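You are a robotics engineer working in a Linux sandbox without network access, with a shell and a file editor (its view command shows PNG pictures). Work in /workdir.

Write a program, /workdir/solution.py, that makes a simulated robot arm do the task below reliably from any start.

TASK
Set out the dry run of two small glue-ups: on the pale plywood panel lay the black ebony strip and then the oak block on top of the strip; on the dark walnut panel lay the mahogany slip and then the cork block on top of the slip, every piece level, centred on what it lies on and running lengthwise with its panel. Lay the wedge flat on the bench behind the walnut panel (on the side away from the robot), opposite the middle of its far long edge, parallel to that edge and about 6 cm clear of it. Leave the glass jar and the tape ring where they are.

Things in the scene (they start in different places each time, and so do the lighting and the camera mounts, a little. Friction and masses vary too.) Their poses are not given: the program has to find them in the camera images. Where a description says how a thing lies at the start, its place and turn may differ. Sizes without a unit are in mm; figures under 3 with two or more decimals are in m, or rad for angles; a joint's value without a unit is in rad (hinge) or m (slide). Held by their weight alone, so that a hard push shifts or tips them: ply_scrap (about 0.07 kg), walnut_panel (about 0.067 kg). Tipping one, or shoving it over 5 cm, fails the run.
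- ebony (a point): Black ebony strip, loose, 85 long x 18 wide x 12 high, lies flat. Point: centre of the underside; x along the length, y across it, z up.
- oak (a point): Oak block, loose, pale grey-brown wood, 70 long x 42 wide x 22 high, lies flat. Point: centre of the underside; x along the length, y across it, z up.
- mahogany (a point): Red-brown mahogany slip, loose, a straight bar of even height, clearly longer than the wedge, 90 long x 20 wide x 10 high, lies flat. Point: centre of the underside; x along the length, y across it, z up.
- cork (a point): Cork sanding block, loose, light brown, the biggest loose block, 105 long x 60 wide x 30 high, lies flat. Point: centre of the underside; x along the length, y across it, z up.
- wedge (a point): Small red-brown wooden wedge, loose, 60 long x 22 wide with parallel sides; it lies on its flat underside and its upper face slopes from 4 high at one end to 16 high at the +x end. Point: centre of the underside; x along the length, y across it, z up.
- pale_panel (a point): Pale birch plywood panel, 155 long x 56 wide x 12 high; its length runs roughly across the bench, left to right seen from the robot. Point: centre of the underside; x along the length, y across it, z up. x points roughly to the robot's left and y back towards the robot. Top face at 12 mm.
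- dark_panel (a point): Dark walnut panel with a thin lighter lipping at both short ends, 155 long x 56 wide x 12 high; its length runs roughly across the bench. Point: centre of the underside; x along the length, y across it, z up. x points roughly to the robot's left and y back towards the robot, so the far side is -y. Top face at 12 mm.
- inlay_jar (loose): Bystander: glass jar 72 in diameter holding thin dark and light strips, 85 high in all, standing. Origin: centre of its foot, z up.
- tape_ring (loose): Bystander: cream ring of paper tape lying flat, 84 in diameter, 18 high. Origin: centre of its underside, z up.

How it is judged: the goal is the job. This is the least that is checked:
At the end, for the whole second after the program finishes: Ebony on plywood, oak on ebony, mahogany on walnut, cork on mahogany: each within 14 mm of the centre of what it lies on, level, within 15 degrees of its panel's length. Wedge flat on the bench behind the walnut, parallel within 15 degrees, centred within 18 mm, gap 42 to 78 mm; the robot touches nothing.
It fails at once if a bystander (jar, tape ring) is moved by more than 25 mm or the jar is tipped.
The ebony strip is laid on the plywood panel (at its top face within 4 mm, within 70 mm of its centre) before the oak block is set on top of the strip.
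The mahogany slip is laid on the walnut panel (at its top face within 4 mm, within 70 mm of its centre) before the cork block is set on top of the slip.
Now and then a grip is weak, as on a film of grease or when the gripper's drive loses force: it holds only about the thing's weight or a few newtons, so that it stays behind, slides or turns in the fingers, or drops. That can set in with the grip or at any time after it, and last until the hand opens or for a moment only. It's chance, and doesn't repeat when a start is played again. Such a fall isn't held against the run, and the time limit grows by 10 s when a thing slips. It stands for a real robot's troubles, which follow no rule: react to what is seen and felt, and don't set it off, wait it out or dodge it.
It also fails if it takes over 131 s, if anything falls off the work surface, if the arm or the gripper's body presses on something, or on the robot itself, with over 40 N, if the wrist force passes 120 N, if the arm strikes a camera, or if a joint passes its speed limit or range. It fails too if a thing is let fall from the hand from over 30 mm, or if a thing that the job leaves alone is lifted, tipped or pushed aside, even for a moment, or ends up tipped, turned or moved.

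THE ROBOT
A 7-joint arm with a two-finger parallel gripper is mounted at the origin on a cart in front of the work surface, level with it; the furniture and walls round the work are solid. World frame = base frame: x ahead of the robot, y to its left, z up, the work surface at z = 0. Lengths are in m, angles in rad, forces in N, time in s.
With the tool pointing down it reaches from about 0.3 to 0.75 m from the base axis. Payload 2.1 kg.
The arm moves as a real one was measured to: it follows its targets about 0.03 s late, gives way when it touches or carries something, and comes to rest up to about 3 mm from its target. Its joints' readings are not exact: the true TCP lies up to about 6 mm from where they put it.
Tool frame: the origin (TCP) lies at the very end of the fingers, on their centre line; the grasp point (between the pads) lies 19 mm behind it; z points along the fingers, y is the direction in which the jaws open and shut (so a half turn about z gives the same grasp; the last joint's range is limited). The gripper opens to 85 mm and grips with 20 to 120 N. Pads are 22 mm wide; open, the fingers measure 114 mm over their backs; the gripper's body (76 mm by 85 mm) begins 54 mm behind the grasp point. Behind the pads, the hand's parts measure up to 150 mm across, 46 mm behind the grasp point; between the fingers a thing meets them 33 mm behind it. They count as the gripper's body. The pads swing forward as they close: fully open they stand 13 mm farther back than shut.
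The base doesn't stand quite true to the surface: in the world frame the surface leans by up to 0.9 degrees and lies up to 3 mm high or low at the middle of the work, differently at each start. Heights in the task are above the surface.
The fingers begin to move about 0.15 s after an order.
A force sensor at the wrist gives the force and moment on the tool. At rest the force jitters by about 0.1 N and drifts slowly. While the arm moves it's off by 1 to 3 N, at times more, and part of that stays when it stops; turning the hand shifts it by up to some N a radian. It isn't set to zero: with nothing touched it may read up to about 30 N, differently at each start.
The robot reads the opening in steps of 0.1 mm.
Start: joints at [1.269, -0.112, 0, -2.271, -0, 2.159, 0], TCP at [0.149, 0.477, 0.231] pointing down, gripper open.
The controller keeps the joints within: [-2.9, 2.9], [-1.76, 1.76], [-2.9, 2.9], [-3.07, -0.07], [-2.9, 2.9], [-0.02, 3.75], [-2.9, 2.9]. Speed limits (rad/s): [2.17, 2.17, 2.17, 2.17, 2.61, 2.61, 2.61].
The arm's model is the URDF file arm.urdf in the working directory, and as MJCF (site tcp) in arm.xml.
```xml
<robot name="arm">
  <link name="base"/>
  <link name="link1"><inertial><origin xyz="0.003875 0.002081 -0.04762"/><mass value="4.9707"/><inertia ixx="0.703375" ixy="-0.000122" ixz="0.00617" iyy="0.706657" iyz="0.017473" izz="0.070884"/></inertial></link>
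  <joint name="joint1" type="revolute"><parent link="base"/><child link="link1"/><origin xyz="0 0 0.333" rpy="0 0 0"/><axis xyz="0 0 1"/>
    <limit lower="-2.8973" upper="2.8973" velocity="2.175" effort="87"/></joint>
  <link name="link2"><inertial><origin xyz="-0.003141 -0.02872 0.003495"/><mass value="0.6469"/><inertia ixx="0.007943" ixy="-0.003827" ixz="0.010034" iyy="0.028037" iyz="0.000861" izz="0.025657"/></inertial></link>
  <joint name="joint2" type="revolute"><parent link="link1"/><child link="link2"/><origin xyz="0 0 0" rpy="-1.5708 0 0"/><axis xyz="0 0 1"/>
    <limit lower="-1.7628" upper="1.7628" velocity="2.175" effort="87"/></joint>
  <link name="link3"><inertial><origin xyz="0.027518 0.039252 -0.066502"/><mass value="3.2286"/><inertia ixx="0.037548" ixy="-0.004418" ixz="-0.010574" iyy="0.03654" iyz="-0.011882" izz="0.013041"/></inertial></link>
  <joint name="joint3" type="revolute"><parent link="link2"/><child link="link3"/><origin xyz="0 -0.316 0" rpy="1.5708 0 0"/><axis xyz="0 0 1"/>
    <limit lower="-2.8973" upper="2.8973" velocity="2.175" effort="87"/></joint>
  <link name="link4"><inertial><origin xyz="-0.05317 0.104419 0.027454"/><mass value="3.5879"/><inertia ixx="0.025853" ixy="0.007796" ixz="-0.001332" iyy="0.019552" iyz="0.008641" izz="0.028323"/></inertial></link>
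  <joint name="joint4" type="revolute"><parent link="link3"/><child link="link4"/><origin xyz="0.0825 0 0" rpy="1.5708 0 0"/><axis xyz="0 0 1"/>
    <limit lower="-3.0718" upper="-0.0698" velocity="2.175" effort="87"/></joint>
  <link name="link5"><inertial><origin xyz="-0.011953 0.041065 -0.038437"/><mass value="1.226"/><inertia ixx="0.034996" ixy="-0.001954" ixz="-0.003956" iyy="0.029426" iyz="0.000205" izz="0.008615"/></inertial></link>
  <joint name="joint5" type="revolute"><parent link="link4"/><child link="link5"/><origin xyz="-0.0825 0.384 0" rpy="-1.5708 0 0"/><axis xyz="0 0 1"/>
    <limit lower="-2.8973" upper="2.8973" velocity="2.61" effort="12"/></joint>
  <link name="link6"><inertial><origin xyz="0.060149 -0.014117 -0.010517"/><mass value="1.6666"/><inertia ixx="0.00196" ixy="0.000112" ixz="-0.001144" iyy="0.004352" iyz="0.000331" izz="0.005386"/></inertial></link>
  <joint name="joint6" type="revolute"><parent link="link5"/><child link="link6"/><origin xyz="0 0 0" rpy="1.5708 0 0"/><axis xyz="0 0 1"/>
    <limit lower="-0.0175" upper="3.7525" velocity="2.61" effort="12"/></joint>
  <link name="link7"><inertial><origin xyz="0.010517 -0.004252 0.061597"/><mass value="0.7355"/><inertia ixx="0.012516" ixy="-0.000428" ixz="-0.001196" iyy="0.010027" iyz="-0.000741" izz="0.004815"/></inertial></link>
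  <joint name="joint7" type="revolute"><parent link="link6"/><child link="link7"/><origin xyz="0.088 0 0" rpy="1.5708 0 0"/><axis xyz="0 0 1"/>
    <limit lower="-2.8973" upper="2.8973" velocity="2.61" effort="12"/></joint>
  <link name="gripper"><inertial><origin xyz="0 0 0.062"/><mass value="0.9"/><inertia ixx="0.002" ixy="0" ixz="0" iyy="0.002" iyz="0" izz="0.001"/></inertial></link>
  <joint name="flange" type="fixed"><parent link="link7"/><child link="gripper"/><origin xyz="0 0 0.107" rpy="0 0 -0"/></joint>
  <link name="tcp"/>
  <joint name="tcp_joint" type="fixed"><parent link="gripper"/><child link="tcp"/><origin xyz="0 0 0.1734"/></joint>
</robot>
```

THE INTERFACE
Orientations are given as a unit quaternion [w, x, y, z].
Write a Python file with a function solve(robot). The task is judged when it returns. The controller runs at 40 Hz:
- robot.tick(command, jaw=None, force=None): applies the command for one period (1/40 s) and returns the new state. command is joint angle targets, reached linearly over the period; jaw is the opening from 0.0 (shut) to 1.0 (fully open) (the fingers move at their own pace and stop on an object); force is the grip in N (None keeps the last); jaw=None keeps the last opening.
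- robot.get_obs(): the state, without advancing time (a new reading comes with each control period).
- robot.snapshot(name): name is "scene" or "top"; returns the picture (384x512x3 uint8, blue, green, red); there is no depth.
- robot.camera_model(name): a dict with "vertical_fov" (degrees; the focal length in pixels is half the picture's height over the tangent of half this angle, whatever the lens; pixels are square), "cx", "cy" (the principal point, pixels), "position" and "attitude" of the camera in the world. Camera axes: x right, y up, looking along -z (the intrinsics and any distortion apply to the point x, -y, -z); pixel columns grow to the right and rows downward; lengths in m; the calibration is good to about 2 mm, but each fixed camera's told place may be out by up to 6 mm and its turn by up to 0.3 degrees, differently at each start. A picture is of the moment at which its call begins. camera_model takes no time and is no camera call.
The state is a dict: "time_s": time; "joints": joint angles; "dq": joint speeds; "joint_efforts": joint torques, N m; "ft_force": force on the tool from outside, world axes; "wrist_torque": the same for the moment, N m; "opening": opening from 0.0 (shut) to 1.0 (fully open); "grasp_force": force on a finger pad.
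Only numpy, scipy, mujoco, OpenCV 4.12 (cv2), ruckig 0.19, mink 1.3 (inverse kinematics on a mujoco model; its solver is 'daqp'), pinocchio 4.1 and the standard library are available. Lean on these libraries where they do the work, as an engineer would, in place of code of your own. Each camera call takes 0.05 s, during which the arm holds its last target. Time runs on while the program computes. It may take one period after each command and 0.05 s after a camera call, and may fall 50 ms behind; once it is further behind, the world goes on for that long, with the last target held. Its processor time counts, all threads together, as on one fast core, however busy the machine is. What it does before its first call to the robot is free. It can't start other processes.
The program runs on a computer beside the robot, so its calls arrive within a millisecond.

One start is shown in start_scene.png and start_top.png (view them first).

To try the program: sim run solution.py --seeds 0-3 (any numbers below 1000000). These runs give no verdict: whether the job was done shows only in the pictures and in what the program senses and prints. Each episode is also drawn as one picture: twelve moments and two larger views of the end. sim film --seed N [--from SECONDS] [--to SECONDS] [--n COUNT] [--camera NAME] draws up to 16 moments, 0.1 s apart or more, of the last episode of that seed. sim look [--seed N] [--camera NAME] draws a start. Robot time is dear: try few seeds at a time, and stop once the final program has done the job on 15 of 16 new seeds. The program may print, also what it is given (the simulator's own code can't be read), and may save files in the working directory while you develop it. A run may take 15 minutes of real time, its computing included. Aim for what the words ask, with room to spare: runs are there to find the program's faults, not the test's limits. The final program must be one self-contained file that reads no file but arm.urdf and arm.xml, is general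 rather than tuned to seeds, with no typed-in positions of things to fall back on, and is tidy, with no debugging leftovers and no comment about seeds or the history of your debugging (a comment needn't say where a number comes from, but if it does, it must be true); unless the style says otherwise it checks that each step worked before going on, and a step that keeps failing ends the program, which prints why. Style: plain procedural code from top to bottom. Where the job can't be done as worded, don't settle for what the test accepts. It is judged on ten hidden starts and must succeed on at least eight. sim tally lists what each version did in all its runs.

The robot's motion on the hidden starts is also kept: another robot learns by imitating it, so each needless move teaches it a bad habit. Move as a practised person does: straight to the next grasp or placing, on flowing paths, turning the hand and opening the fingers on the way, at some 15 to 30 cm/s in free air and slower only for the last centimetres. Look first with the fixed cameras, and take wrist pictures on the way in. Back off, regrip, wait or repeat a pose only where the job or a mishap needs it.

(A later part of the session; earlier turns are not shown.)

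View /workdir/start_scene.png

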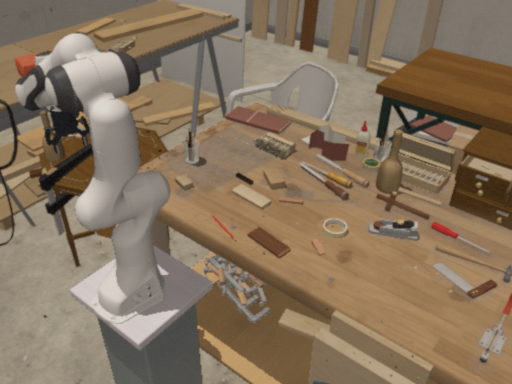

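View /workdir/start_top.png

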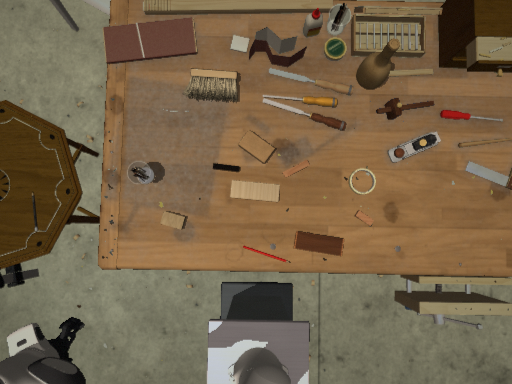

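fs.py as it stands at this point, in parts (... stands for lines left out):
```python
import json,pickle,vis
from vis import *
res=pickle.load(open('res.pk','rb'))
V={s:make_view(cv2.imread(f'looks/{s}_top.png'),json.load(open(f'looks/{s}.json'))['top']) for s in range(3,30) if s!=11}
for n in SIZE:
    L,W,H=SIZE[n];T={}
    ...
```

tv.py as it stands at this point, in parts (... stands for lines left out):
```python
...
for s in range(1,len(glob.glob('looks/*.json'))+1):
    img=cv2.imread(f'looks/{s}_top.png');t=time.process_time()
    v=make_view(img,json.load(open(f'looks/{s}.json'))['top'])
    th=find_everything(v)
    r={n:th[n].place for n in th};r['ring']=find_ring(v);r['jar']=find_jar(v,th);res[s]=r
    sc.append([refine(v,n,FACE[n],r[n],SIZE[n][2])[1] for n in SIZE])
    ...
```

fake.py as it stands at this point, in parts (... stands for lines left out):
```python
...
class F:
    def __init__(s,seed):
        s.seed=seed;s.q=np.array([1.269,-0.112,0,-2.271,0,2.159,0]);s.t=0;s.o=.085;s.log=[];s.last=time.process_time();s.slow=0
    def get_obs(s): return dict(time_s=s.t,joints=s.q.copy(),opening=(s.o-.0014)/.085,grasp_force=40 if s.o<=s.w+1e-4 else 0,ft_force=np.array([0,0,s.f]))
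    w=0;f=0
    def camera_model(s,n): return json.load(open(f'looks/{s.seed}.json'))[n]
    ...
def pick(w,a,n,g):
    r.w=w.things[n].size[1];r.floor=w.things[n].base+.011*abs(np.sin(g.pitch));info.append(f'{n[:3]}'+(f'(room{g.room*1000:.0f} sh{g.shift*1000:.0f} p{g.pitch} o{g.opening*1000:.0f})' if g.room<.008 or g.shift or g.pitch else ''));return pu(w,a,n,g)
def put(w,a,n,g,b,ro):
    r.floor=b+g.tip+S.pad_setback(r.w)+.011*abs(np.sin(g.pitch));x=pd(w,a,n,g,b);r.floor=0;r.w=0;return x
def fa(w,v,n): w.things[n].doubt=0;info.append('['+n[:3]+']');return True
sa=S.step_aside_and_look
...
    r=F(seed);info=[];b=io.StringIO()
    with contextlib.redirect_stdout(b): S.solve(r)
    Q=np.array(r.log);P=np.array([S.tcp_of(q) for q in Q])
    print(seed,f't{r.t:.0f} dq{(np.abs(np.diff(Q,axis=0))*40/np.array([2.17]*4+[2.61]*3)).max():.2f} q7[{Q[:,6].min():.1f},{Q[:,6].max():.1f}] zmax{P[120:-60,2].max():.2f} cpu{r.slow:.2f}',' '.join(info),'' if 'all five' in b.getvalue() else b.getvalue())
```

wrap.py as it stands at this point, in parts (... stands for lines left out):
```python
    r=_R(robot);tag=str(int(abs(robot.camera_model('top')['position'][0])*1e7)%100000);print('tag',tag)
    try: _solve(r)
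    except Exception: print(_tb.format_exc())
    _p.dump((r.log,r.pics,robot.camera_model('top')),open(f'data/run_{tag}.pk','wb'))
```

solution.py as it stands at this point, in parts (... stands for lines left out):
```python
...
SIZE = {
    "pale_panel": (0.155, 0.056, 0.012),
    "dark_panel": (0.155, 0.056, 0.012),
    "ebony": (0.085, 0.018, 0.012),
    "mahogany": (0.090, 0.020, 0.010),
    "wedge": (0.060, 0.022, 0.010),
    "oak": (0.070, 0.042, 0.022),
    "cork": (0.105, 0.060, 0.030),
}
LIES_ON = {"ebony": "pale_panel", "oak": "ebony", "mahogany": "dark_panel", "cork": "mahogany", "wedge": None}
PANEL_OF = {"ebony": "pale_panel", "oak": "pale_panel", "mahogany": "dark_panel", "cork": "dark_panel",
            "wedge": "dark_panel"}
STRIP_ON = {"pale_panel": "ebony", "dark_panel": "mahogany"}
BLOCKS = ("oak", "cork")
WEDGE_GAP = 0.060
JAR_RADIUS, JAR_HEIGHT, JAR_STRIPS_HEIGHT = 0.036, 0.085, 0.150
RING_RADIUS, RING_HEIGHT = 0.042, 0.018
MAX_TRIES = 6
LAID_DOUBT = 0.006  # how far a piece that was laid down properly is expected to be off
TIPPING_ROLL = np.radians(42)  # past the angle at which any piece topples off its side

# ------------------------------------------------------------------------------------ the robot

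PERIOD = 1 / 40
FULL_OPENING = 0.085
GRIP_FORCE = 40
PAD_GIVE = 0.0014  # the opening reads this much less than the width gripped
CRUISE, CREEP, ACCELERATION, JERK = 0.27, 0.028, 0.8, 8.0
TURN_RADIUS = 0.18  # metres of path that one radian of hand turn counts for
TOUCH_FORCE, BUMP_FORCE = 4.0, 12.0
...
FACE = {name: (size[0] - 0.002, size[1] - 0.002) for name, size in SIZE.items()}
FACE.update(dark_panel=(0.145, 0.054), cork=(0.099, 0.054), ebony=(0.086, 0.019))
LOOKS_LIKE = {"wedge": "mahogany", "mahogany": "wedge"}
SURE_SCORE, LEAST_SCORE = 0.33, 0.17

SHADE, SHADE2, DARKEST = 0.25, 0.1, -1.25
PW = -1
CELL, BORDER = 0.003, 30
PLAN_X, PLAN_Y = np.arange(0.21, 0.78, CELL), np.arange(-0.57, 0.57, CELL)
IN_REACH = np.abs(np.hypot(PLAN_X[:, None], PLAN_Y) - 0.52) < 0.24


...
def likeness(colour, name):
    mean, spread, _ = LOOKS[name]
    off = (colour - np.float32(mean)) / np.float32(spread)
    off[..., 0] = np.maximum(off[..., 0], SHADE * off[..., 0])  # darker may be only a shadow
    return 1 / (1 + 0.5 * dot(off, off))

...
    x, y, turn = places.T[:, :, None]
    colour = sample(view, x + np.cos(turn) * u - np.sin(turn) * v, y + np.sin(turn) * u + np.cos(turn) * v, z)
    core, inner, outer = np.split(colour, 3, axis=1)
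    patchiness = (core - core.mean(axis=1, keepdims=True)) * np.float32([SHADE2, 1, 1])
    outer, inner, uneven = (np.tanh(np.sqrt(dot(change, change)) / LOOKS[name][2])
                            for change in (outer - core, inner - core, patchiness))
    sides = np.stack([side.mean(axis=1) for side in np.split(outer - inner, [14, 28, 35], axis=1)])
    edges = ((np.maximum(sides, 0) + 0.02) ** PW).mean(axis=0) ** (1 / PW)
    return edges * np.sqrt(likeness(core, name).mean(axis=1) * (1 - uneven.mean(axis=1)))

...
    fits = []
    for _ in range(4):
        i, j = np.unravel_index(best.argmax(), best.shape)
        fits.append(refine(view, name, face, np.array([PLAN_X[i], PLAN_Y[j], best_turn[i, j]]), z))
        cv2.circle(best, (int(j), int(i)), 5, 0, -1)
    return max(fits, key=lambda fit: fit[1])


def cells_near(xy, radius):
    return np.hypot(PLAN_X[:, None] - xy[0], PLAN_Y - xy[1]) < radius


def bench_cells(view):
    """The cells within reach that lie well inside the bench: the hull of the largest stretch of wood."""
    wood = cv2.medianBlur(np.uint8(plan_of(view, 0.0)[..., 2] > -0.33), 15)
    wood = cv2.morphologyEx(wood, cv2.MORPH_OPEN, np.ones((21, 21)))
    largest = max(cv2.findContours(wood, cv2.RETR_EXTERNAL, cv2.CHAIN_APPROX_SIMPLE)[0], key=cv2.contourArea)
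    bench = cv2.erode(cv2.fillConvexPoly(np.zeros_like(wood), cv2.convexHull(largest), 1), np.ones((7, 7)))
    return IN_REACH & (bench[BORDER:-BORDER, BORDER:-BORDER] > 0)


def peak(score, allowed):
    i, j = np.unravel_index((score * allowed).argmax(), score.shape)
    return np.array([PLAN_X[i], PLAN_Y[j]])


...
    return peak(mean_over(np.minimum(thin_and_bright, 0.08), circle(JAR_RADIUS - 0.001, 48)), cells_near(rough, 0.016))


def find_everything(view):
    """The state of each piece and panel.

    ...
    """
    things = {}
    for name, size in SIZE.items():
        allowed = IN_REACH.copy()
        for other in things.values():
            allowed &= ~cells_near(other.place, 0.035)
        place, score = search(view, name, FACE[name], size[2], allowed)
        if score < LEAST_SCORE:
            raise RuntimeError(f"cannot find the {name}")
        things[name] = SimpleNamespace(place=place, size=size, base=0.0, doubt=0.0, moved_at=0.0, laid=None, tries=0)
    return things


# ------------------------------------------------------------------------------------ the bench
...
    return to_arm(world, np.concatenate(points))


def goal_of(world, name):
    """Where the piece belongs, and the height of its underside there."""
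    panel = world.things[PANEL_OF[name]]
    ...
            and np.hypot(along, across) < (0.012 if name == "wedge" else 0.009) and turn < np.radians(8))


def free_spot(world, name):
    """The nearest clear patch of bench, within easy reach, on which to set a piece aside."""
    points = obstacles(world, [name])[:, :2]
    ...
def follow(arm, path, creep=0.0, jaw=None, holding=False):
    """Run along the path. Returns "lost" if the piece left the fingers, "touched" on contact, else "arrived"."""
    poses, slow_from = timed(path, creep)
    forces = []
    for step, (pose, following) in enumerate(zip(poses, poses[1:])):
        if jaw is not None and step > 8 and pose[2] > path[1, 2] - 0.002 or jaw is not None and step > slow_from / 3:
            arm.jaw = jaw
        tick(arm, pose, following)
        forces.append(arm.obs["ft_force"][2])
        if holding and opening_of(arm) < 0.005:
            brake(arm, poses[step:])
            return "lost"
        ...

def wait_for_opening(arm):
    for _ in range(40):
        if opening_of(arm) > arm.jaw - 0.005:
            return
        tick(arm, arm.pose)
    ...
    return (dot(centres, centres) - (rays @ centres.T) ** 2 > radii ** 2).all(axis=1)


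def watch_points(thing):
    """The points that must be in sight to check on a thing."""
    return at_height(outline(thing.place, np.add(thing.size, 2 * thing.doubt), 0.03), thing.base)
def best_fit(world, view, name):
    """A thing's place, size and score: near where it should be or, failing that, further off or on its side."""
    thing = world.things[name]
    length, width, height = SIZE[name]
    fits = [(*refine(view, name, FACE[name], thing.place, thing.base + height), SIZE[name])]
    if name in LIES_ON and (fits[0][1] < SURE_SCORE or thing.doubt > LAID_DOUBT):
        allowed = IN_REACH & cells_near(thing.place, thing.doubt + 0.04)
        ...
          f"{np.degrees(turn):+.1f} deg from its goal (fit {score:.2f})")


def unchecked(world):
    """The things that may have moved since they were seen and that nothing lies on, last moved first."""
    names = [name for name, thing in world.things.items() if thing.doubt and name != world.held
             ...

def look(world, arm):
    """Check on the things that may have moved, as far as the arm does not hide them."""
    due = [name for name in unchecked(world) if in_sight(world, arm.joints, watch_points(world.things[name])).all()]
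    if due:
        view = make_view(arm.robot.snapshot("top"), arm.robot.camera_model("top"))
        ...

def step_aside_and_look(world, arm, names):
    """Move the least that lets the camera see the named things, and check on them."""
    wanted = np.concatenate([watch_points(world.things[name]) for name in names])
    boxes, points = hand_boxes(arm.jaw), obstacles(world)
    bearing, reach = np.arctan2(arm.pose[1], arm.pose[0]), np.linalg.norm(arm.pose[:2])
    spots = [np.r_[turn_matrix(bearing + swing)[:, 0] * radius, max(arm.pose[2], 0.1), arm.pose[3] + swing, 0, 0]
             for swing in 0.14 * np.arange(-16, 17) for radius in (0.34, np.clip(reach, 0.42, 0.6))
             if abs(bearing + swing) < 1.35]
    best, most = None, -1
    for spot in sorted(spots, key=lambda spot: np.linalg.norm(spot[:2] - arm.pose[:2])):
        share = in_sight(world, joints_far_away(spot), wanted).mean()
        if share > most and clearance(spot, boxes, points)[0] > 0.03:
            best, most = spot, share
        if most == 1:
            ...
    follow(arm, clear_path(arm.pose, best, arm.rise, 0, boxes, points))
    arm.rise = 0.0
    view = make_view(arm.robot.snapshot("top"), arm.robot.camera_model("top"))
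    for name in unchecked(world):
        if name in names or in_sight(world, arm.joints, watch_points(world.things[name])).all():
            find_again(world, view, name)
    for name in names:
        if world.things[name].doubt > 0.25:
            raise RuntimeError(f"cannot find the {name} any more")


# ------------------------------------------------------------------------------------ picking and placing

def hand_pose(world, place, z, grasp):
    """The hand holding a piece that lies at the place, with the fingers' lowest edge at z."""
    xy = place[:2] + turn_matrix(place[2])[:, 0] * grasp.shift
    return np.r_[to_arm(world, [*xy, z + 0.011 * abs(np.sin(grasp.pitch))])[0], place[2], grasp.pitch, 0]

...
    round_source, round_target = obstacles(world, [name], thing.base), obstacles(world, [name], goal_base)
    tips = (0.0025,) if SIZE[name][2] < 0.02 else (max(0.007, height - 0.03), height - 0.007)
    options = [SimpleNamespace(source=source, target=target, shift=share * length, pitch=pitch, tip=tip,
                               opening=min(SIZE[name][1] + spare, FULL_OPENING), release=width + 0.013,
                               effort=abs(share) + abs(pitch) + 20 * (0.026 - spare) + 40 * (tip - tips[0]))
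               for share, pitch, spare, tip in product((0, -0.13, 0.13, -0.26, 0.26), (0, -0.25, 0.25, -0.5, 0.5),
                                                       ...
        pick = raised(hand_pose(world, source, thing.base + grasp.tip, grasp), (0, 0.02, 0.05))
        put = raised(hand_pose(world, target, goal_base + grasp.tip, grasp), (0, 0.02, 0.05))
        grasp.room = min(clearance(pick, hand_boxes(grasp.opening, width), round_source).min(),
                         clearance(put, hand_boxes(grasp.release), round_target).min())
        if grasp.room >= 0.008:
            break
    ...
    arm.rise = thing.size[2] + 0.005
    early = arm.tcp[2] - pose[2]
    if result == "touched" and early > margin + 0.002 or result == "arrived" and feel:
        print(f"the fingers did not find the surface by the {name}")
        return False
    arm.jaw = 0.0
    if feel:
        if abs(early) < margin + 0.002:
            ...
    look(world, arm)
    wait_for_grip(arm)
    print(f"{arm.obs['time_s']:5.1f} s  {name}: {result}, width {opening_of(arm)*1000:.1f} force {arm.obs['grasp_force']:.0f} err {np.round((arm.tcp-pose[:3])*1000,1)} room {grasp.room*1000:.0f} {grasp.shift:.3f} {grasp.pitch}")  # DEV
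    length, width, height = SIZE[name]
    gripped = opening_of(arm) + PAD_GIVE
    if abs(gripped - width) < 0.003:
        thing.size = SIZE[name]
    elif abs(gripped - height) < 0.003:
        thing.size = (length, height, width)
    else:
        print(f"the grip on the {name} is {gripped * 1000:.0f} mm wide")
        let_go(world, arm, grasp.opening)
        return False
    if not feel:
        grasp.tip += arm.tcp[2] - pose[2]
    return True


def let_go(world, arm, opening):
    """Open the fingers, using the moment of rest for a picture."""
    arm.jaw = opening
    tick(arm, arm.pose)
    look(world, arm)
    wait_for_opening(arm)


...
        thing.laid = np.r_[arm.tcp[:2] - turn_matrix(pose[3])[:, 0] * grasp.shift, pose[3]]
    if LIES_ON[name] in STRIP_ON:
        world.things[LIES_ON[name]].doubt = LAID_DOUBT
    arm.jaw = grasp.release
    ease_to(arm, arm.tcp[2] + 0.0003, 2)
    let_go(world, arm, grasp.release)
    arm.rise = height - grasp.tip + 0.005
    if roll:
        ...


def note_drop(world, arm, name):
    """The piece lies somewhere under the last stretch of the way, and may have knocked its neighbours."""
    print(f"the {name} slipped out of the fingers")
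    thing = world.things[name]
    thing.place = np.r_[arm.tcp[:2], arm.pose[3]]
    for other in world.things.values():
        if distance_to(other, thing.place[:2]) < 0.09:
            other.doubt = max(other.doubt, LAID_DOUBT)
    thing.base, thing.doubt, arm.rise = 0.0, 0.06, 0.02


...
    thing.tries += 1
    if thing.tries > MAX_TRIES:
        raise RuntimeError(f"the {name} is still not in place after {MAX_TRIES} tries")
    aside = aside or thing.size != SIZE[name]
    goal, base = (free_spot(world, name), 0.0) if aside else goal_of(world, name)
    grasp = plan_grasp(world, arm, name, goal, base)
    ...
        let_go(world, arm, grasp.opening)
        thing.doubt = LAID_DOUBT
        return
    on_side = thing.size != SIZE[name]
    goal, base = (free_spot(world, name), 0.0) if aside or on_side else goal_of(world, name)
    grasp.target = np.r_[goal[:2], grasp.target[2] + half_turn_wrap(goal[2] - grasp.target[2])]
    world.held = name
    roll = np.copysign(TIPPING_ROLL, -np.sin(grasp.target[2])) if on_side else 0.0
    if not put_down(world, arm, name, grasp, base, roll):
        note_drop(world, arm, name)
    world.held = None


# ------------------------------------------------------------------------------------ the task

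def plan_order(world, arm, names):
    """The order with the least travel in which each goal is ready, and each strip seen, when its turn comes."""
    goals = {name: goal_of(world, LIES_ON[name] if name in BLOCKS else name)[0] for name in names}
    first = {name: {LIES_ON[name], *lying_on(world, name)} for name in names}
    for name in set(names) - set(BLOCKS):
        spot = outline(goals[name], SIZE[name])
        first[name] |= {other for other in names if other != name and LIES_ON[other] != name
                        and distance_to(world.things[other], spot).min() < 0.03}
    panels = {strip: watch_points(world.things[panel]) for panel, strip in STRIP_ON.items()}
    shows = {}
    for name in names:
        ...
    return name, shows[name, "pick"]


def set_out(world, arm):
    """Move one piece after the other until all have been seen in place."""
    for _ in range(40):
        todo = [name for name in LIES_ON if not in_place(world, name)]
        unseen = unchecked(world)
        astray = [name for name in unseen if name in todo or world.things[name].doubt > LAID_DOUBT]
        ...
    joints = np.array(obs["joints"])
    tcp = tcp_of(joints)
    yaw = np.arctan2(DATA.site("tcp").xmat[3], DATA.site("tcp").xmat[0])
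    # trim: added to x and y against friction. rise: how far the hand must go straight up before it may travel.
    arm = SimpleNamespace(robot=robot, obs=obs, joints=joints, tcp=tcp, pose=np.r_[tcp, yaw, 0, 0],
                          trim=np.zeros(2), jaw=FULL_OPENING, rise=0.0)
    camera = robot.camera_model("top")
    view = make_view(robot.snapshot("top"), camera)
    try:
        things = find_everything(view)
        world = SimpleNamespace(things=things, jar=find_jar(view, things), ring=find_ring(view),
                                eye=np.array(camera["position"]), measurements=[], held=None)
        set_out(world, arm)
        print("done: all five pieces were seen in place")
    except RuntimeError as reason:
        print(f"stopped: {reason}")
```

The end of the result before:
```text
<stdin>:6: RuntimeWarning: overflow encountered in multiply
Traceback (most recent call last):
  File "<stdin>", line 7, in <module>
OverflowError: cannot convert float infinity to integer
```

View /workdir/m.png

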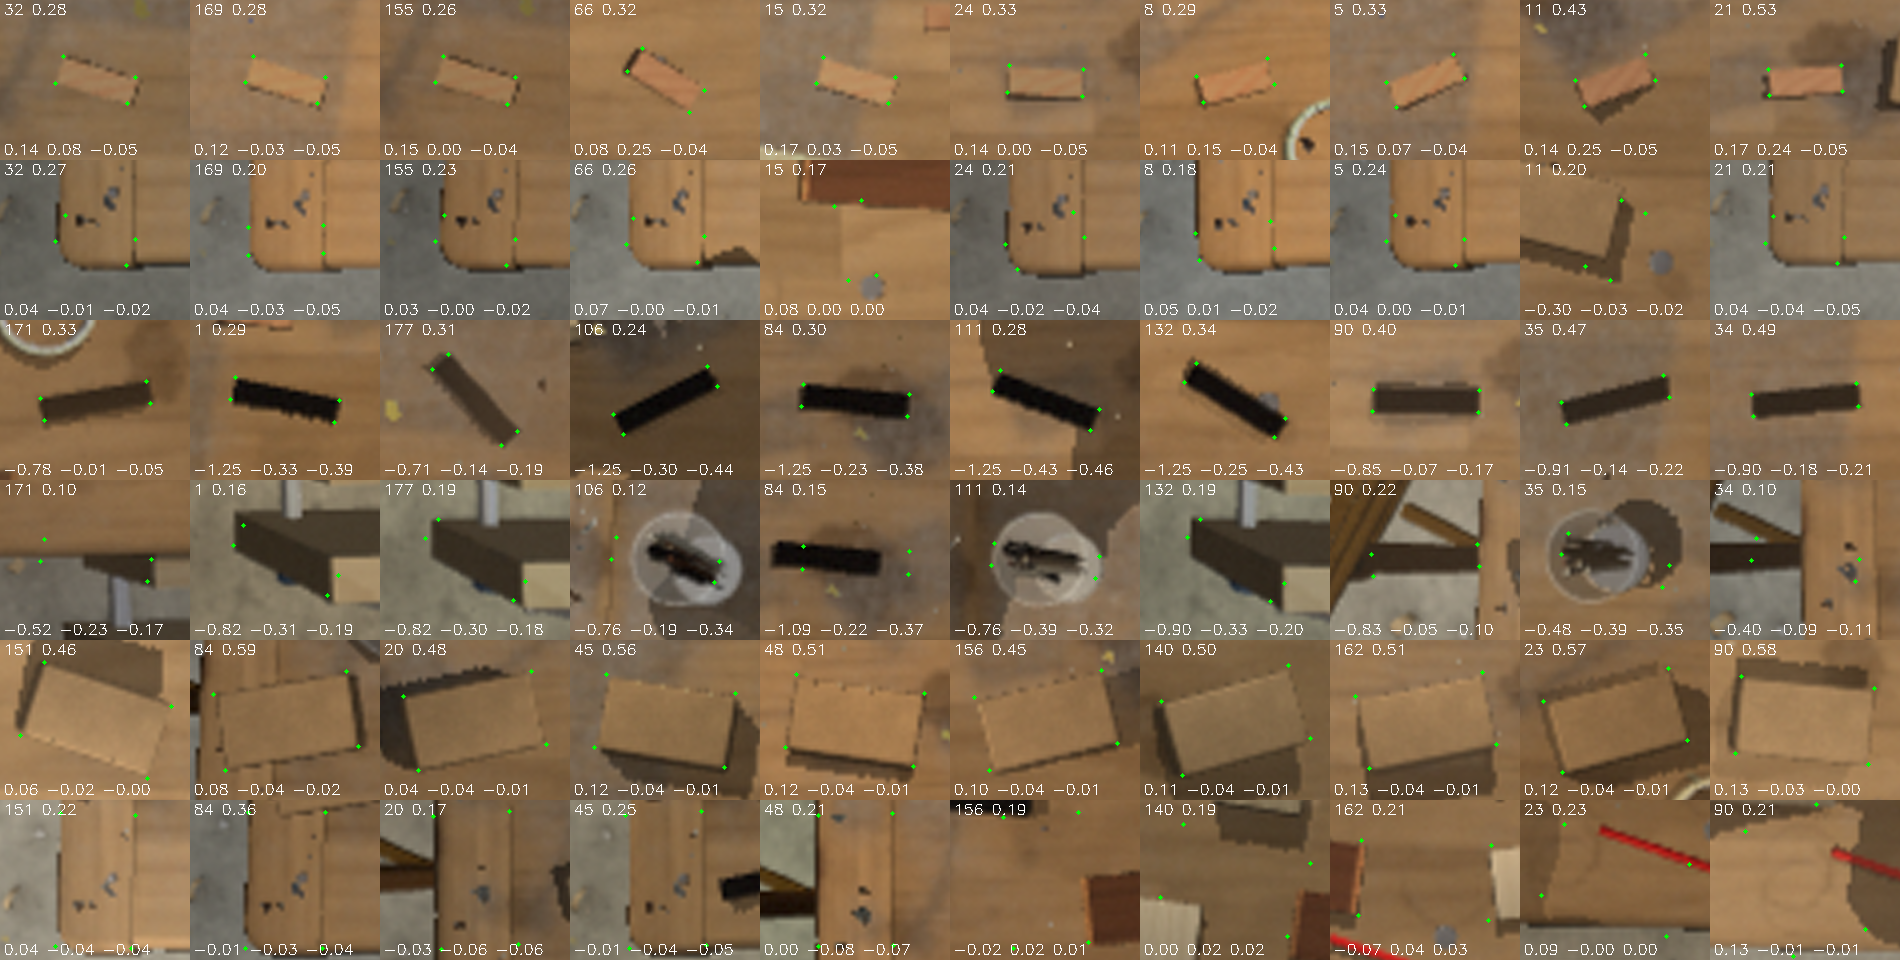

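```bash
cd /workdir; sed -i 's/plan_of(view, 0.0)\[..., 2\] > -0.33/plan_of(view, 0.0)[..., 1] > -0.35/' solution.py
python3 - <<'E'
import pickle,json,solution as S,numpy as np,cv2
R=pickle.load(open('res2.pk','rb'));D=[];A=[]
S.IN_REACH[:]=True
for s in R:
    v=S.make_view(cv2.imread(f'looks/{s}_top.png'),json.load(open(f'looks/{s}.json'))['top'])
    B=S.bench_cells(v);A.append(B.mean())
    d=cv2.distanceTransform(np.uint8(B),cv2.DIST_L2,5)*3+9
    for n in S.SIZE: D.append((round(float(d[int((R[s][n][0]-.21)/.003),int((R[s][n][1]+.57)/.003)])),s,n))
print(sorted(D)[:14],np.sort(A)[[0,1,90,-2,-1]])
E
```

```text
[(9, 94, 'ebony'), (33, 95, 'oak'), (36, 125, 'ebony'), (38, 75, 'oak'), (39, 29, 'ebony'), (42, 26, 'oak'), (42, 94, 'cork'), (44, 70, 'oak'), (48, 14, 'ebony'), (48, 57, 'ebony'), (48, 107, 'ebony'), (51, 161, 'ebony'), (54, 180, 'wedge'), (56, 22, 'pale_panel')] [0.78691099 0.78724166 0.80110223 0.81008542 0.81102232]
```

```bash
cd /workdir; python3 - <<'E'
s=open('solution.py').read()
def rep(a,b,c=1):
    global s
    assert a in s,a
    s=s.replace(a,b) if c==0 else s.replace(a,b,c)
def between(a,b,new):
    global s
    i=s.index(a);j=s.index(b,i);s=s[:i]+new+s[j:]
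rep("1), np.ones((7, 7)))","1), np.ones((19, 19)))")
between("SURE_SCORE, LEAST_SCORE","CELL, BORDER",'''LEAST_SCORE = 0.15
SURE_SCORE = {"pale_panel": 0.33, "dark_panel": 0.22, "ebony": 0.22, "mahogany": 0.27, "wedge": 0.23,
              "oak": 0.28, "cork": 0.36}

''')
rep("SHADE * off","0.25 * off");rep("[SHADE2, 1, 1]","[0.1, 1, 1]");rep("DARKEST)","-1.25)")
rep("((np.maximum(sides, 0) + 0.02) ** PW).mean(axis=0) ** (1 / PW)","1 / (1 / (np.maximum(sides, 0) + 0.02)).mean(axis=0)  # harmonic mean: the weakest side counts most")
rep('''IN_REACH = np.abs(np.hypot(PLAN_X[:, None], PLAN_Y) - 0.52) < 0.24''','''PLAN_XY = np.stack(np.meshgrid(PLAN_X, PLAN_Y, indexing="ij"), axis=-1)
IN_REACH = np.abs(np.linalg.norm(PLAN_XY, axis=-1) - 0.52) < 0.24''')
rep("np.hypot(PLAN_X[:, None] - xy[0], PLAN_Y - xy[1]) < radius","np.linalg.norm(PLAN_XY - xy[:2], axis=-1) < radius")
rep('''    i, j = np.unravel_index((score * allowed).argmax(), score.shape)
    return np.array([PLAN_X[i], PLAN_Y[j]])''','''    return PLAN_XY[np.unravel_index((score * allowed).argmax(), score.shape)]''')
rep("np.array([PLAN_X[i], PLAN_Y[j], best_turn[i, j]])","np.r_[PLAN_XY[i, j], best_turn[i, j]]")
# search order: big things first
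rep('''    "ebony": (0.085, 0.018, 0.012),
    "mahogany": (0.090, 0.020, 0.010),
    "wedge": (0.060, 0.022, 0.010),
    "oak": (0.070, 0.042, 0.022),
    "cork": (0.105, 0.060, 0.030),
''','''    "oak": (0.070, 0.042, 0.022),
    "cork": (0.105, 0.060, 0.030),
    "ebony": (0.085, 0.018, 0.012),
    "mahogany": (0.090, 0.020, 0.010),
    "wedge": (0.060, 0.022, 0.010),
''')
rep("def find_everything(view):","def find_everything(view, allowed):")
rep('''        allowed = IN_REACH.copy()
        for other in things.values():
            allowed &= ~cells_near(other.place, 0.035)
''','')
rep('''laid=None, tries=0)
''','''laid=None, tries=0)
        allowed = allowed & (distance_to(things[name], PLAN_XY) > 0.01)
''')
rep("WEDGE_GAP = 0.060\n","WEDGE_GAP = 0.060\nWEDGE_LEEWAY = 0.014  # how far the wedge may give way to something that stands on its spot\n")
rep("TIPPING_ROLL =","ANYWHERE = 0.2  # the doubt from which a piece is looked for on the whole bench\nTIPPING_ROLL =")

between("def goal_of","def free_spot",'''def behind_walnut(world, shift):
    """The wedge's spot, moved by (along, across) the walnut panel."""
    panel = world.things["dark_panel"]
    turn = half_turn_wrap(panel.place[2] + np.pi / 2) - np.pi / 2  # so that "across" points away from the robot
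    across = panel.size[1] / 2 + WEDGE_GAP + SIZE["wedge"][1] / 2
    return np.r_[panel.place[:2] + turn_matrix(turn) @ np.add(shift, (0, across)), turn]


def wedge_shift(world):
    """The least shift of the wedge's spot that clears the things that stay put; None if there is none."""
    steps = np.linspace(-WEDGE_LEEWAY, WEDGE_LEEWAY, 15)
    for shift in sorted(product(steps, steps), key=lambda shift: np.hypot(*shift)):
        spot = outline(behind_walnut(world, shift), SIZE["wedge"])
        if min(distance_to(world.things["pale_panel"], spot).min(),
               np.linalg.norm(spot - world.jar, axis=1).min() - JAR_RADIUS - 0.02,
               np.linalg.norm(spot - world.ring, axis=1).min() - RING_RADIUS) > 0.007:
            return np.round(shift, 6)
    return None


def goal_of(world, name):
    """Where the piece belongs, and the height of its underside there."""
    if name == "wedge":
        return behind_walnut(world, world.wedge_shift), 0.0
    support = world.things[LIES_ON[name]]
    return np.r_[support.place[:2], world.things[PANEL_OF[name]].place[2]], top_of(support)


def misplacement(world, name):
    """The piece's distance from its goal along and across the panel, and its turn."""
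    goal, _ = goal_of(world, name)
    error = world.things[name].place - goal
    return np.r_[error[:2] @ turn_matrix(goal[2]), half_turn_wrap(error[2])]


def in_place(world, name):
    """Whether the piece lies flat at its goal, on nothing but what it should lie on."""
    thing = world.things[name]
    error = misplacement(world, name)
    if name == "wedge":
        limit = np.maximum(np.abs(world.wedge_shift) + 0.003, 0.011)
        centred = (np.abs(error[:2] + world.wedge_shift) < limit).all()
    else:
        centred = np.linalg.norm(error[:2]) < 0.009
    if name in BLOCKS:
        centred = centred and abs(error[1]) < 0.0065 and in_place(world, LIES_ON[name])
    under = {other for other in world.things if name in lying_on(world, other)}
    return (centred and abs(error[2]) < np.radians(8) and thing.size == SIZE[name]
            and under == {LIES_ON[name], PANEL_OF.get(name)} - {None})


''')
rep('''"cork": "dark_panel",
            "wedge": "dark_panel"}''','''"cork": "dark_panel"}''')

between("def watch_points","def unchecked",'''def watch_points(world, name):
    """The points that must be in sight to check on a thing."""
    thing = world.things[name]
    if thing.doubt >= ANYWHERE:
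        return at_height(PLAN_XY[world.bench][::150], 0.0)
    return at_height(outline(thing.place, np.add(thing.size, 2 * thing.doubt), 0.03), thing.base)


def best_fit(world, view, name):
    """A thing's place, score and size: near where it should be or, failing that, further off or on its side."""
    thing = world.things[name]
    length, width, height = SIZE[name]
    fits = [(*refine(view, name, FACE[name], thing.place, thing.base + height), SIZE[name])]
    if fits[0][1] > SURE_SCORE[name] and thing.doubt <= LAID_DOUBT:
        return fits[0]
    allowed = world.bench & cells_near(thing.place, thing.doubt + 0.04 if thing.doubt < ANYWHERE else np.inf)
    if name in LOOKS_LIKE:
        allowed &= ~cells_near(world.things[LOOKS_LIKE[name]].place, 0.02)
    fits.append((*search(view, name, FACE[name], thing.base + height, allowed), SIZE[name]))
    if name in LIES_ON and thing.doubt > LAID_DOUBT and fits[1][1] < 1.3 * SURE_SCORE[name]:
        place, score = search(view, name, np.add(FACE[name], (0, height - width)), thing.base + width, allowed)
        fits.append((place, 0.8 * score, (length, height, width)))
    return max(fits, key=lambda fit: fit[1])


def find_again(world, view, name):
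    """Update a thing from a picture if it shows clearly. Returns whether it did."""
    thing = world.things[name]
    place, score, size = best_fit(world, view, name)
    print("  fit", name, round(score, 2))  # DEV
    if score < (SURE_SCORE[name] if thing.doubt < ANYWHERE else LEAST_SCORE):
        return False
    seen_at = thing.base + size[2]
    thing.place, thing.size, thing.doubt = place, size, 0.0
    if name in LIES_ON:
        thing.base = rest_height(world, name)
        thing.place[:2] += (world.eye[:2] - place[:2]) * (top_of(thing) - seen_at) / (world.eye[2] - seen_at)
        learn_offset(world, thing)
        along, across, turn = misplacement(world, name)
        print(f"{name} seen {along * 1000:+.1f} mm along, {across * 1000:+.1f} mm across and "
              f"{np.degrees(turn):+.1f} deg from its goal")
    return True


def learn_offset(world, thing):
    """The fingers centre a piece across its width, so where it is seen measures the camera against the arm."""
    laid, thing.laid = thing.laid, None
    if laid is None:
        return
    across, offset = turn_matrix(laid[2])[:, 1], laid[:2] - thing.place[:2]
    surprise = np.linalg.norm(offset - offset_at(world, thing.place)[0][0, :2])
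    if surprise < 0.018 and abs(half_turn_wrap(laid[2] - thing.place[2])) < 0.07:
        world.measurements.append([*thing.place[:2], *across, 0, offset @ across])
    for other in world.things.values():
        if other.laid is not None:
            other.place = other.laid - np.r_[offset_at(world, other.laid)[0][0, :2], 0]


''')
rep("watch_points(world.things[name])","watch_points(world, name)",0)
rep("watch_points(world.things[panel])","watch_points(world, panel)")
between("    spots = [np.r_[turn_matrix(bearing","    best, most",'''    spots = [np.r_[turn_matrix(bearing + swing)[:, 0] * radius, max(arm.pose[2], 0.1), arm.pose[3] + swing, 0, 0]
             for swing in 0.14 * np.arange(-16, 17) for radius in (0.34, np.clip(reach, 0.42, 0.6))
             if abs(bearing + swing) < (1.35 if radius < 0.4 else 0.9)]
''')
between('''    for name in unchecked(world):
        if name in names''',"# ------------------------------------------------------------------------------------ picking",'''    for name in unchecked(world):
        thing = world.things[name]
        if name not in names:
            if in_sight(world, arm.joints, watch_points(world, name)).all():
                find_again(world, view, name)
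        elif not find_again(world, view, name):
            if thing.doubt >= ANYWHERE:
                raise RuntimeError(f"cannot find the {name} any more")
            print(f"the {name} does not show clearly; looking from further off")
            thing.doubt = 0.08 if thing.doubt < 0.05 else ANYWHERE


''')
rep(", release=width + 0.013,",",")
rep("hand_boxes(grasp.release)","hand_boxes(width + RELEASE)")
rep("GRIP_FORCE = 40\n","GRIP_FORCE = 40\nRELEASE = 0.013  # how much wider than the piece the fingers open to let go\n")
between("    length, width, height = SIZE[name]\n    gripped","def let_go",'''    gripped = opening_of(arm) + PAD_GIVE
    if abs(gripped - thing.size[1]) > 0.0035:
        print(f"the grip on the {name} is {gripped * 1000:.0f} mm wide")
        if abs(gripped - thing.size[2]) < 0.002:
            thing.size = thing.size[0], thing.size[2], thing.size[1]  # it lies on its other face
        else:
            thing.doubt = 0.03 if gripped > 0.005 else ANYWHERE
        let_go(world, arm, max(grasp.opening, gripped + RELEASE))
        return False
    if not feel:
        grasp.tip += arm.tcp[2] - pose[2]
    return True


''')
rep('''by the {name}")
        return False''','''by the {name}")
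        thing.doubt = 0.03
        return False''')
rep('''    arm.jaw = opening
    tick(arm, arm.pose)
    look(world, arm)
    wait_for_opening(arm)''','''    arm.jaw = min(opening, FULL_OPENING)
    ease_to(arm, max(arm.pose[2], arm.tcp[2] + 0.0003), 2)
    look(world, arm)
    wait_for_opening(arm)''')
rep('"""Open the fingers, using the moment of rest for a picture."""','"""Stop pressing down and open the fingers, using the moment of rest for a picture."""')
rep('''    arm.jaw = grasp.release
    ease_to(arm, arm.tcp[2] + 0.0003, 2)
    let_go(world, arm, grasp.release)''','''    let_go(world, arm, max(width, opening_of(arm)) + RELEASE)''')
rep("if opening_of(arm) > arm.jaw - 0.005:",'if opening_of(arm) > arm.jaw - 0.005 and arm.obs["grasp_force"] < 5:')
rep('''        if holding and opening_of(arm) < 0.005:''','''        if holding and opening_of(arm) > grip - 0.003:
            arm.last_held = arm.tcp
        if holding and opening_of(arm) < 0.005:''')
rep("    forces = []\n","    forces, grip = [], opening_of(arm)\n")
rep("if jaw is not None and step > 8 and pose[2] > path[1, 2] - 0.002 or jaw is not None and step > slow_from / 3:","if jaw is not None and step > 8 and pose[2] > path[1, 2] - 0.002:  # clear of what was let go")
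rep("thing.place = np.r_[arm.tcp[:2], arm.pose[3]]","thing.place, thing.laid = np.r_[arm.last_held[:2], arm.pose[3]], None")
rep("0.0, 0.06, 0.02","0.0, 0.05, 0.02")
rep('"""The piece lies somewhere under the last stretch of the way, and may','"""The piece lies near where it was last felt, and may')
between("    aside = aside or thing.size","# ------------------------------------------------------------------------------------ the task",'''    on_side = thing.size != SIZE[name]
    goal, base = (free_spot(world, name), 0.0) if aside or on_side else goal_of(world, name)
    grasp = plan_grasp(world, arm, name, goal, base)
    if not pick_up(world, arm, name, grasp):
        return
    if not (aside or on_side):  # the picture taken at the grip may have news of the goal
        if name in BLOCKS and not in_place(world, LIES_ON[name]):
            let_go(world, arm, grasp.opening)
            return
        goal, base = goal_of(world, name)
        grasp.target = np.r_[goal[:2], grasp.target[2] + half_turn_wrap(goal[2] - grasp.target[2])]
    world.held = name
    roll = np.copysign(TIPPING_ROLL, -np.sin(grasp.target[2])) if on_side else 0.0
    if not put_down(world, arm, name, grasp, base, roll):
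        note_drop(world, arm, name)
    world.held = None


''')
rep('''def set_out(world, arm):
    """Move one piece after the other until all have been seen in place."""''','''def set_out(world, arm, pieces):
    """Move one piece after the other until all are in place and what can be seen has been checked."""''')
rep("todo = [name for name in LIES_ON if","todo = [name for name in pieces if")
s=s[:s.index("    # trim: added")]+'''    # trim: added to x and y against friction. rise: how far the hand must go straight up before it may travel.
    arm = SimpleNamespace(robot=robot, obs=obs, joints=joints, tcp=tcp, last_held=tcp, pose=np.r_[tcp, yaw, 0, 0],
                          trim=np.zeros(2), jaw=FULL_OPENING, rise=0.0)
    camera = robot.camera_model("top")
    view = make_view(robot.snapshot("top"), camera)
    world = SimpleNamespace(eye=np.array(camera["position"]), bench=bench_cells(view), ring=find_ring(view),
                            measurements=[], held=None)
    try:
        world.things = find_everything(view, world.bench & ~cells_near(world.ring, RING_RADIUS))
        world.jar = find_jar(view, world.things)
        world.wedge_shift = wedge_shift(world)
        if world.wedge_shift is None:
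            world.wedge_shift = np.zeros(2)
            set_out(world, arm, [name for name in LIES_ON if name != "wedge"])
            raise RuntimeError("both stacks are set out, but something that stays put covers the wedge's spot")
        if world.wedge_shift.any():
            print(f"the wedge's spot is cramped: it is moved by {world.wedge_shift * 1000} mm (along, across)")
        set_out(world, arm, list(LIES_ON))
        print("done: all five pieces are in place")
    except RuntimeError as reason:
        print(f"stopped: {reason}")
'''
open('solution.py','w').write(s)
t=open('tv.py').read().replace("find_everything(v)","find_everything(v,bench_cells(v)&~cells_near(find_ring(v),.042))");open('tv.py','w').write(t)
f=open('fake.py').read().replace("x=pd(w,a,n,g,b);","x=pd(w,a,n,g,b);").replace("grasp_force=40 if s.o<=s.w+1e-4","grasp_force=40 if s.o<=s.w+1e-4").replace("'' if 'all five' in b.getvalue() else b.getvalue())","[l for l in b.getvalue().splitlines() if ' s ' not in l and 'all five' not in l] or '')");open('fake.py','w').write(f)
E
cp res2.pk res.pk; export OMP_NUM_THREADS=1 OPENBLAS_NUM_THREADS=1; python3 tv.py & (python3 fake.py 1 60 >f1; ) & python3 fake.py 61 120 >f2 & python3 fake.py 121 180 > f3; wait; cat f1 f2 f3 | grep -E "room|ASIDE.*ASIDE|'|Err"; cat f1 f2 f3 | wc -l
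python3 - <<'E'
# scores of the stacked pieces in pictures recorded during the runs
import pickle,numpy as np,solution as S
for tag in (61111,34527,59783,5727,61624):
    log,pics,cam=pickle.load(open(f'data/run_{tag}.pk','rb'))
    v=S.make_view(pics[0][2],cam);T=S.find_everything(v,S.bench_cells(v))
    for _,o,i in pics[1:7]:
        v=S.make_view(i,cam);out=''
        for n,z in(('pale_panel',.012),('ebony',.024),('oak',.046),('dark_panel',.012),('mahogany',.022),('cork',.052)):
            g=T[S.PANEL_OF.get(n,n)].place;p,sc=S.refine(v,n,S.FACE[n],g,z)
            if sc>.17: out+=f' {n[:4]} {sc:.2f}{np.round((p-g)[:2]*1000).astype(int)}'
        print(tag,round(o['time_s'],1),out)
E
```

```text
94 cork [0.407      0.31933333 1.73864744] [0.33866667 0.12183333 1.47231152]
94 ebony [0.608      0.01716667 2.06532539] [ 0.21483333 -0.458       1.0937778 ]
163 wedge [0.499      0.38566667 1.86771427] [ 0.63866667 -0.08633333  0.09737055]
[0.51 0.27 0.45 0.38 0.23 0.38 0.26] [0.64 0.48 0.59 0.61 0.35 0.5  0.46] 0.4905386669999956
3 t25 dq0.43 q7[-2.0,-0.0] zmax0.09 cpu0.02 ebo(room9 sh11 p0.25 o44) mah [pal] [ebo] oak [dar] [mah] wed [oak] cor [wed] ASIDE [cor] 
6 t23 dq0.51 q7[-2.5,-0.0] zmax0.10 cpu0.03 ebo oak [pal] [ebo] wed [oak] mah ASIDE [dar] [mah] [wed] cor ASIDE [cor] 
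15 t24 dq0.37 q7[-2.4,-0.0] zmax0.06 cpu0.02 mah ebo [dar] [mah] oak [pal] [ebo] wed [oak] cor [wed] ASIDE [cor] ["the wedge's spot is cramped: it is moved by [-14. -12.] mm (along, across)"]
18 t23 dq0.56 q7[-2.7,-0.0] zmax0.11 cpu0.08 ebo mah [pal] [ebo] cor(room7 sh27 p0.5 o76) [dar] [mah] wed [cor] oak [wed] ASIDE [oak] 
22 t23 dq0.57 q7[-2.5,-0.0] zmax0.08 cpu0.02 wed mah [wed] ebo(room10 sh11 p0 o44) [dar] [mah] cor [pal] [ebo] oak [cor] ASIDE [oak] 
26 t32 dq0.41 q7[-2.6,-0.0] zmax0.10 cpu0.03 mah ebo [mah] [dar] oak [pal] [ebo] cor [oak] wed ASIDE [cor] [wed] wed ASIDE [wed] wed ASIDE [wed] wed ASIDE [wed] wed ASIDE [wed] wed ASIDE [wed] ['the fingers did not find the surface by the wedge', 'the fingers did not find the surface by the wedge', 'the fingers did not find the surface by the wedge', 'the fingers did not find the surface by the wedge', 'the fingers did not find the surface by the wedge', 'the fingers did not find the surface by the wedge', 'stopped: the wedge is still not in place after 6 tries']
33 t24 dq0.42 q7[-2.4,-0.0] zmax0.10 cpu0.03 mah ASIDE [mah] cor ebo [cor] oak [pal] [ebo] wed(room8 sh-16 p-0.25 o48) [oak] ASIDE [wed] 
34 t24 dq0.54 q7[-2.3,-0.0] zmax0.08 cpu0.01 wed(room8 sh8 p0.25 o48) ebo [wed] mah [pal] [ebo] cor [dar] [mah] oak [cor] ASIDE [oak] 
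35 t25 dq0.41 q7[-2.5,-0.0] zmax0.09 cpu0.02 ebo mah [ebo] [pal] cor [dar] [mah] wed(room8 sh8 p0 o48) oak [wed] [cor] ASIDE [oak] 
46 t22 dq0.54 q7[-2.2,-0.0] zmax0.08 cpu0.01 mah ebo [mah] cor [pal] [dar] [ebo] oak [cor] ASIDE [oak] ["stopped: both stacks are set out, but something that stays put covers the wedge's spot"]
51 t25 dq0.53 q7[-2.3,-0.0] zmax0.10 cpu0.03 wed mah ASIDE [wed] [mah] mah ebo [dar] [mah] oak [pal] [ebo] cor [oak] ASIDE [cor] ['the fingers did not find the surface by the mahogany']
57 t23 dq0.49 q7[-2.4,-0.0] zmax0.07 cpu0.02 ebo wed(room11 sh16 p0 o48) [pal] [ebo] oak [wed] mah [oak] cor [dar] [mah] ASIDE [cor] 
58 t33 dq0.51 q7[-2.1,-0.0] zmax0.10 cpu0.03 ebo wed [pal] [ebo] mah ASIDE [wed] [mah] oak mah ASIDE [oak] [mah] mah ASIDE [mah] mah ASIDE [mah] mah ASIDE [mah] mah ASIDE [mah] ['the fingers did not find the surface by the mahogany', 'the fingers did not find the surface by the mahogany', 'the fingers did not find the surface by the mahogany', 'the fingers did not find the surface by the mahogany', 'the fingers did not find the surface by the mahogany', 'the fingers did not find the surface by the mahogany', 'stopped: the mahogany is still not in place after 6 tries']
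62 t23 dq0.47 q7[-2.2,-0.0] zmax0.07 cpu0.01 mah(room11 sh-12 p0 o46) wed ebo [wed] [mah] [dar] oak [pal] [ebo] cor [oak] ASIDE [cor] 
63 t40 dq0.48 q7[-2.3,-0.0] zmax0.10 cpu0.05 mah ebo [dar] [mah] cor [pal] [ebo] oak [cor] wed(room7 sh-16 p-0.25 o48) ASIDE [oak] [wed] wed(room7 sh-16 p-0.25 o48) ASIDE [wed] wed(room7 sh-16 p-0.25 o48) ASIDE [wed] wed(room7 sh-16 p-0.25 o48) ASIDE [wed] wed(room7 sh-16 p-0.25 o48) ASIDE [wed] wed(room7 sh-16 p-0.25 o48) ASIDE [wed] ['the fingers did not find the surface by the wedge', 'the fingers did not find the surface by the wedge', 'the fingers did not find the surface by the wedge', 'the fingers did not find the surface by the wedge', 'the fingers did not find the surface by the wedge', 'the fingers did not find the surface by the wedge', 'stopped: the wedge is still not in place after 6 tries']
66 t25 dq0.50 q7[-2.1,-0.0] zmax0.07 cpu0.02 ebo wed [pal] [ebo] oak [wed] mah [oak] cor(room8 sh-14 p0 o85) [dar] [mah] ASIDE [cor] 
71 t24 dq0.48 q7[-2.6,-0.0] zmax0.12 cpu0.02 ebo(room6 sh22 p0.5 o34) mah [ebo] wed [pal] [dar] [mah] oak [wed] cor [oak] ASIDE [cor] 
83 t24 dq0.54 q7[-2.4,-0.0] zmax0.08 cpu0.02 mah ebo [dar] [mah] oak(room7 sh0 p0 o68) [pal] [ebo] cor [oak] wed ASIDE [wed] [cor] 
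98 t25 dq0.48 q7[-2.1,-0.0] zmax0.10 cpu0.02 wed ebo [wed] mah [pal] [ebo] oak(room8 sh9 p0 o68) [dar] [mah] cor [oak] ASIDE [cor] 
112 t26 dq0.63 q7[-2.4,-0.0] zmax0.09 cpu0.04 mah wed [dar] [mah] ebo [wed] cor(room8 sh27 p0.25 o85) [pal] [ebo] oak [cor] ASIDE [oak] 
121 t25 dq0.77 q7[-2.5,2.1] zmax0.08 cpu0.02 mah(room11 sh-12 p-0.5 o46) ebo [dar] [mah] wed [pal] [ebo] cor oak [cor] [wed] ASIDE [oak] 
123 t27 dq0.54 q7[-2.2,-0.0] zmax0.20 cpu0.05 ebo oak [pal] [ebo] mah [oak] wed(room-5 sh0 p0.5 o38) [dar] [mah] cor [wed] ASIDE [cor] 
125 t22 dq0.46 q7[-2.2,-0.0] zmax0.08 cpu0.02 ebo mah [pal] [ebo] oak(room8 sh0 p0 o68) [dar] [mah] cor [oak] wed ASIDE [wed] [cor] 
132 t24 dq0.45 q7[-2.2,-0.0] zmax0.08 cpu0.02 mah(room9 sh12 p0 o46) ebo [dar] [mah] cor [pal] [ebo] wed oak [wed] [cor] ASIDE [oak] 
137 t25 dq0.52 q7[-2.6,-0.0] zmax0.08 cpu0.02 mah(room16 sh-12 p0 o46) ebo [dar] [mah] wed [ebo] [pal] cor oak [cor] [wed] ASIDE [oak] 
139 t25 dq0.65 q7[-2.3,-0.0] zmax0.07 cpu0.02 ebo wed(room10 sh0 p-0.25 o48) [pal] [ebo] mah [wed] oak [mah] [dar] cor [oak] ASIDE [cor] 
142 t24 dq0.54 q7[-2.2,-0.0] zmax0.08 cpu0.03 ebo mah [pal] [ebo] cor(room9 sh27 p0.25 o85) [dar] [mah] wed oak [wed] [cor] ASIDE [oak] 
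147 t37 dq0.48 q7[-2.1,-0.0] zmax0.10 cpu0.03 mah ebo [dar] [mah] cor [pal] [ebo] wed ASIDE [cor] [wed] oak wed ASIDE [wed] wed ASIDE [wed] wed ASIDE [wed] wed ASIDE [wed] wed ASIDE [wed] ['the fingers did not find the surface by the wedge', 'the fingers did not find the surface by the wedge', 'the fingers did not find the surface by the wedge', 'the fingers did not find the surface by the wedge', 'the fingers did not find the surface by the wedge', 'the fingers did not find the surface by the wedge', 'stopped: the wedge is still not in place after 6 tries']
150 t23 dq0.65 q7[-2.1,-0.0] zmax0.07 cpu0.02 mah wed ebo [dar] [wed] [mah] oak(room8 sh0 p0 o68) [pal] [ebo] cor [oak] ASIDE [cor] 
152 t24 dq0.93 q7[-2.4,-0.0] zmax0.08 cpu0.02 wed(room12 sh16 p0.5 o48) ebo [wed] mah [pal] [ebo] oak [dar] [mah] cor [oak] ASIDE [cor] 
153 t27 dq0.81 q7[-2.4,-0.0] zmax0.19 cpu0.06 mah ebo(room7 sh0 p0 o34) [mah] [dar] wed(room-3 sh-16 p-0.5 o48) [pal] [ebo] oak [wed] cor [oak] ASIDE [cor] 
156 t32 dq0.47 q7[-2.1,-0.0] zmax0.10 cpu0.03 ebo mah [pal] [ebo] oak [dar] [mah] cor [oak] wed(room10 sh0 p0.25 o48) ASIDE [cor] [wed] wed(room10 sh0 p0.25 o48) ASIDE [wed] wed(room10 sh0 p0.25 o48) ASIDE [wed] wed(room10 sh0 p0.25 o48) ASIDE [wed] wed(room10 sh0 p0.25 o48) ASIDE [wed] wed(room10 sh0 p0.25 o48) ASIDE [wed] ['the fingers did not find the surface by the wedge', 'the fingers did not find the surface by the wedge', 'the fingers did not find the surface by the wedge', 'the fingers did not find the surface by the wedge', 'the fingers did not find the surface by the wedge', 'the fingers did not find the surface by the wedge', 'stopped: the wedge is still not in place after 6 tries']
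163 t27 dq0.47 q7[-1.9,-0.0] zmax0.10 cpu0.06 mah ebo [dar] [mah] cor [ebo] oak [pal] [cor] wed(room5 sh16 p0.5 o38) ASIDE [oak] [wed] wed(room5 sh16 p0.5 o38) ASIDE [wed] ['the fingers did not find the surface by the wedge']
166 t26 dq0.55 q7[-2.0,-0.0] zmax0.08 cpu0.02 mah(room8 sh-12 p0 o36) ebo [dar] [mah] cor [pal] [ebo] oak [cor] wed [oak] ASIDE [wed] 
169 t24 dq0.51 q7[-2.0,-0.0] zmax0.10 cpu0.02 wed ebo [wed] oak [pal] [ebo] mah [oak] ASIDE [dar] [mah] cor ASIDE [cor] 
171 t24 dq0.65 q7[-2.4,-0.0] zmax0.08 cpu0.02 mah(room11 sh12 p0.25 o46) ebo(room8 sh-11 p0 o44) [dar] [mah] wed [pal] [ebo] cor [wed] oak [cor] ASIDE [oak] 
173 t27 dq0.49 q7[-2.1,-0.0] zmax0.10 cpu0.03 mah ebo [dar] [mah] cor [pal] [ebo] wed ASIDE [cor] [wed] wed ASIDE [wed] wed ASIDE [wed] wed ASIDE [wed] wed ASIDE [wed] wed ASIDE [wed] ['the fingers did not find the surface by the wedge', 'the fingers did not find the surface by the wedge', 'the fingers did not find the surface by the wedge', 'the fingers did not find the surface by the wedge', 'the fingers did not find the surface by the wedge', 'the fingers did not find the surface by the wedge', 'stopped: the wedge is still not in place after 6 tries']
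176 t26 dq0.46 q7[-2.4,-0.0] zmax0.08 cpu0.02 ebo(room13 sh-11 p0 o44) mah [ebo] [pal] oak [dar] [mah] cor [oak] wed ASIDE [wed] [cor] 
180
61111 9.4  dark 0.48[0 0]
61111 11.1  pale 0.28[1 3] ebon 0.27[-2  6] dark 0.49[0 0]
61111 15.1  pale 0.67[-1  3] ebon 0.24[-2  7] dark 0.48[0 0] maho 0.70[ 3 -3]
61111 22.3  pale 0.62[-1  3]
61111 23.6  pale 0.61[-1  3] dark 0.17[-1  0] cork 0.65[ 1 -1]
34527 10.4  pale 0.66[0 0] ebon 0.23[0 3]
34527 13.1  pale 0.65[0 0] ebon 0.24[0 3] dark 0.49[0 0] maho 0.62[ 0 -2]
34527 15.7  pale 0.67[0 0] ebon 0.24[0 3] dark 0.50[0 0] maho 0.61[ 0 -2]
34527 22.1  pale 0.66[0 0] ebon 0.23[0 4] cork 0.39[ 0 -1]
34527 27.4  pale 0.65[0 0] ebon 0.23[0 3] dark 0.41[0 0] maho 0.62[ 6 -2]
34527 28.5  pale 0.65[0 0] ebon 0.22[0 3] dark 0.48[0 0] maho 0.62[ 6 -2]
59783 8.8  pale 0.58[0 0] dark 0.31[-1  0] maho 0.30[ 2 -1]
59783 12.6  pale 0.60[0 0] ebon 0.23[ 0 -2] dark 0.43[0 0] maho 0.63[ 2 -2]
59783 20.7  pale 0.60[0 0] ebon 0.23[ 0 -2] cork 0.68[1 4]
59783 25.0  pale 0.40[0 0] ebon 0.30[ 1 -2] cork 0.64[1 4]
59783 28.6  pale 0.39[-1  1] oak 0.51[0 0] dark 0.17[1 0] cork 0.68[1 4]
5727 11.6  pale 0.63[0 0] ebon 0.23[-1  5]
5727 15.4  dark 0.46[0 0] maho 0.61[-3 -2]
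5727 18.1  pale 0.51[0 0] oak 0.33[-2  3] dark 0.46[0 0] maho 0.62[-3 -2]
5727 23.6  pale 0.25[0 0] oak 0.30[-2  3] dark 0.46[0 0] maho 0.63[-3 -2]
5727 27.7  pale 0.50[0 0] oak 0.32[-2  3] cork 0.65[-4 -5]
61624 7.3  pale 0.64[0 0] dark 0.50[0 0] maho 0.60[-3 -1]
61624 13.0  pale 0.65[0 0] cork 0.66[-3 -1]
61624 18.8  pale 0.66[0 0] ebon 0.30[2 3] cork 0.55[-4 -1]
61624 26.1  pale 0.51[0 0] oak 0.36[2 3]
61624 27.3  pale 0.52[0 0] oak 0.38[2 3]
```

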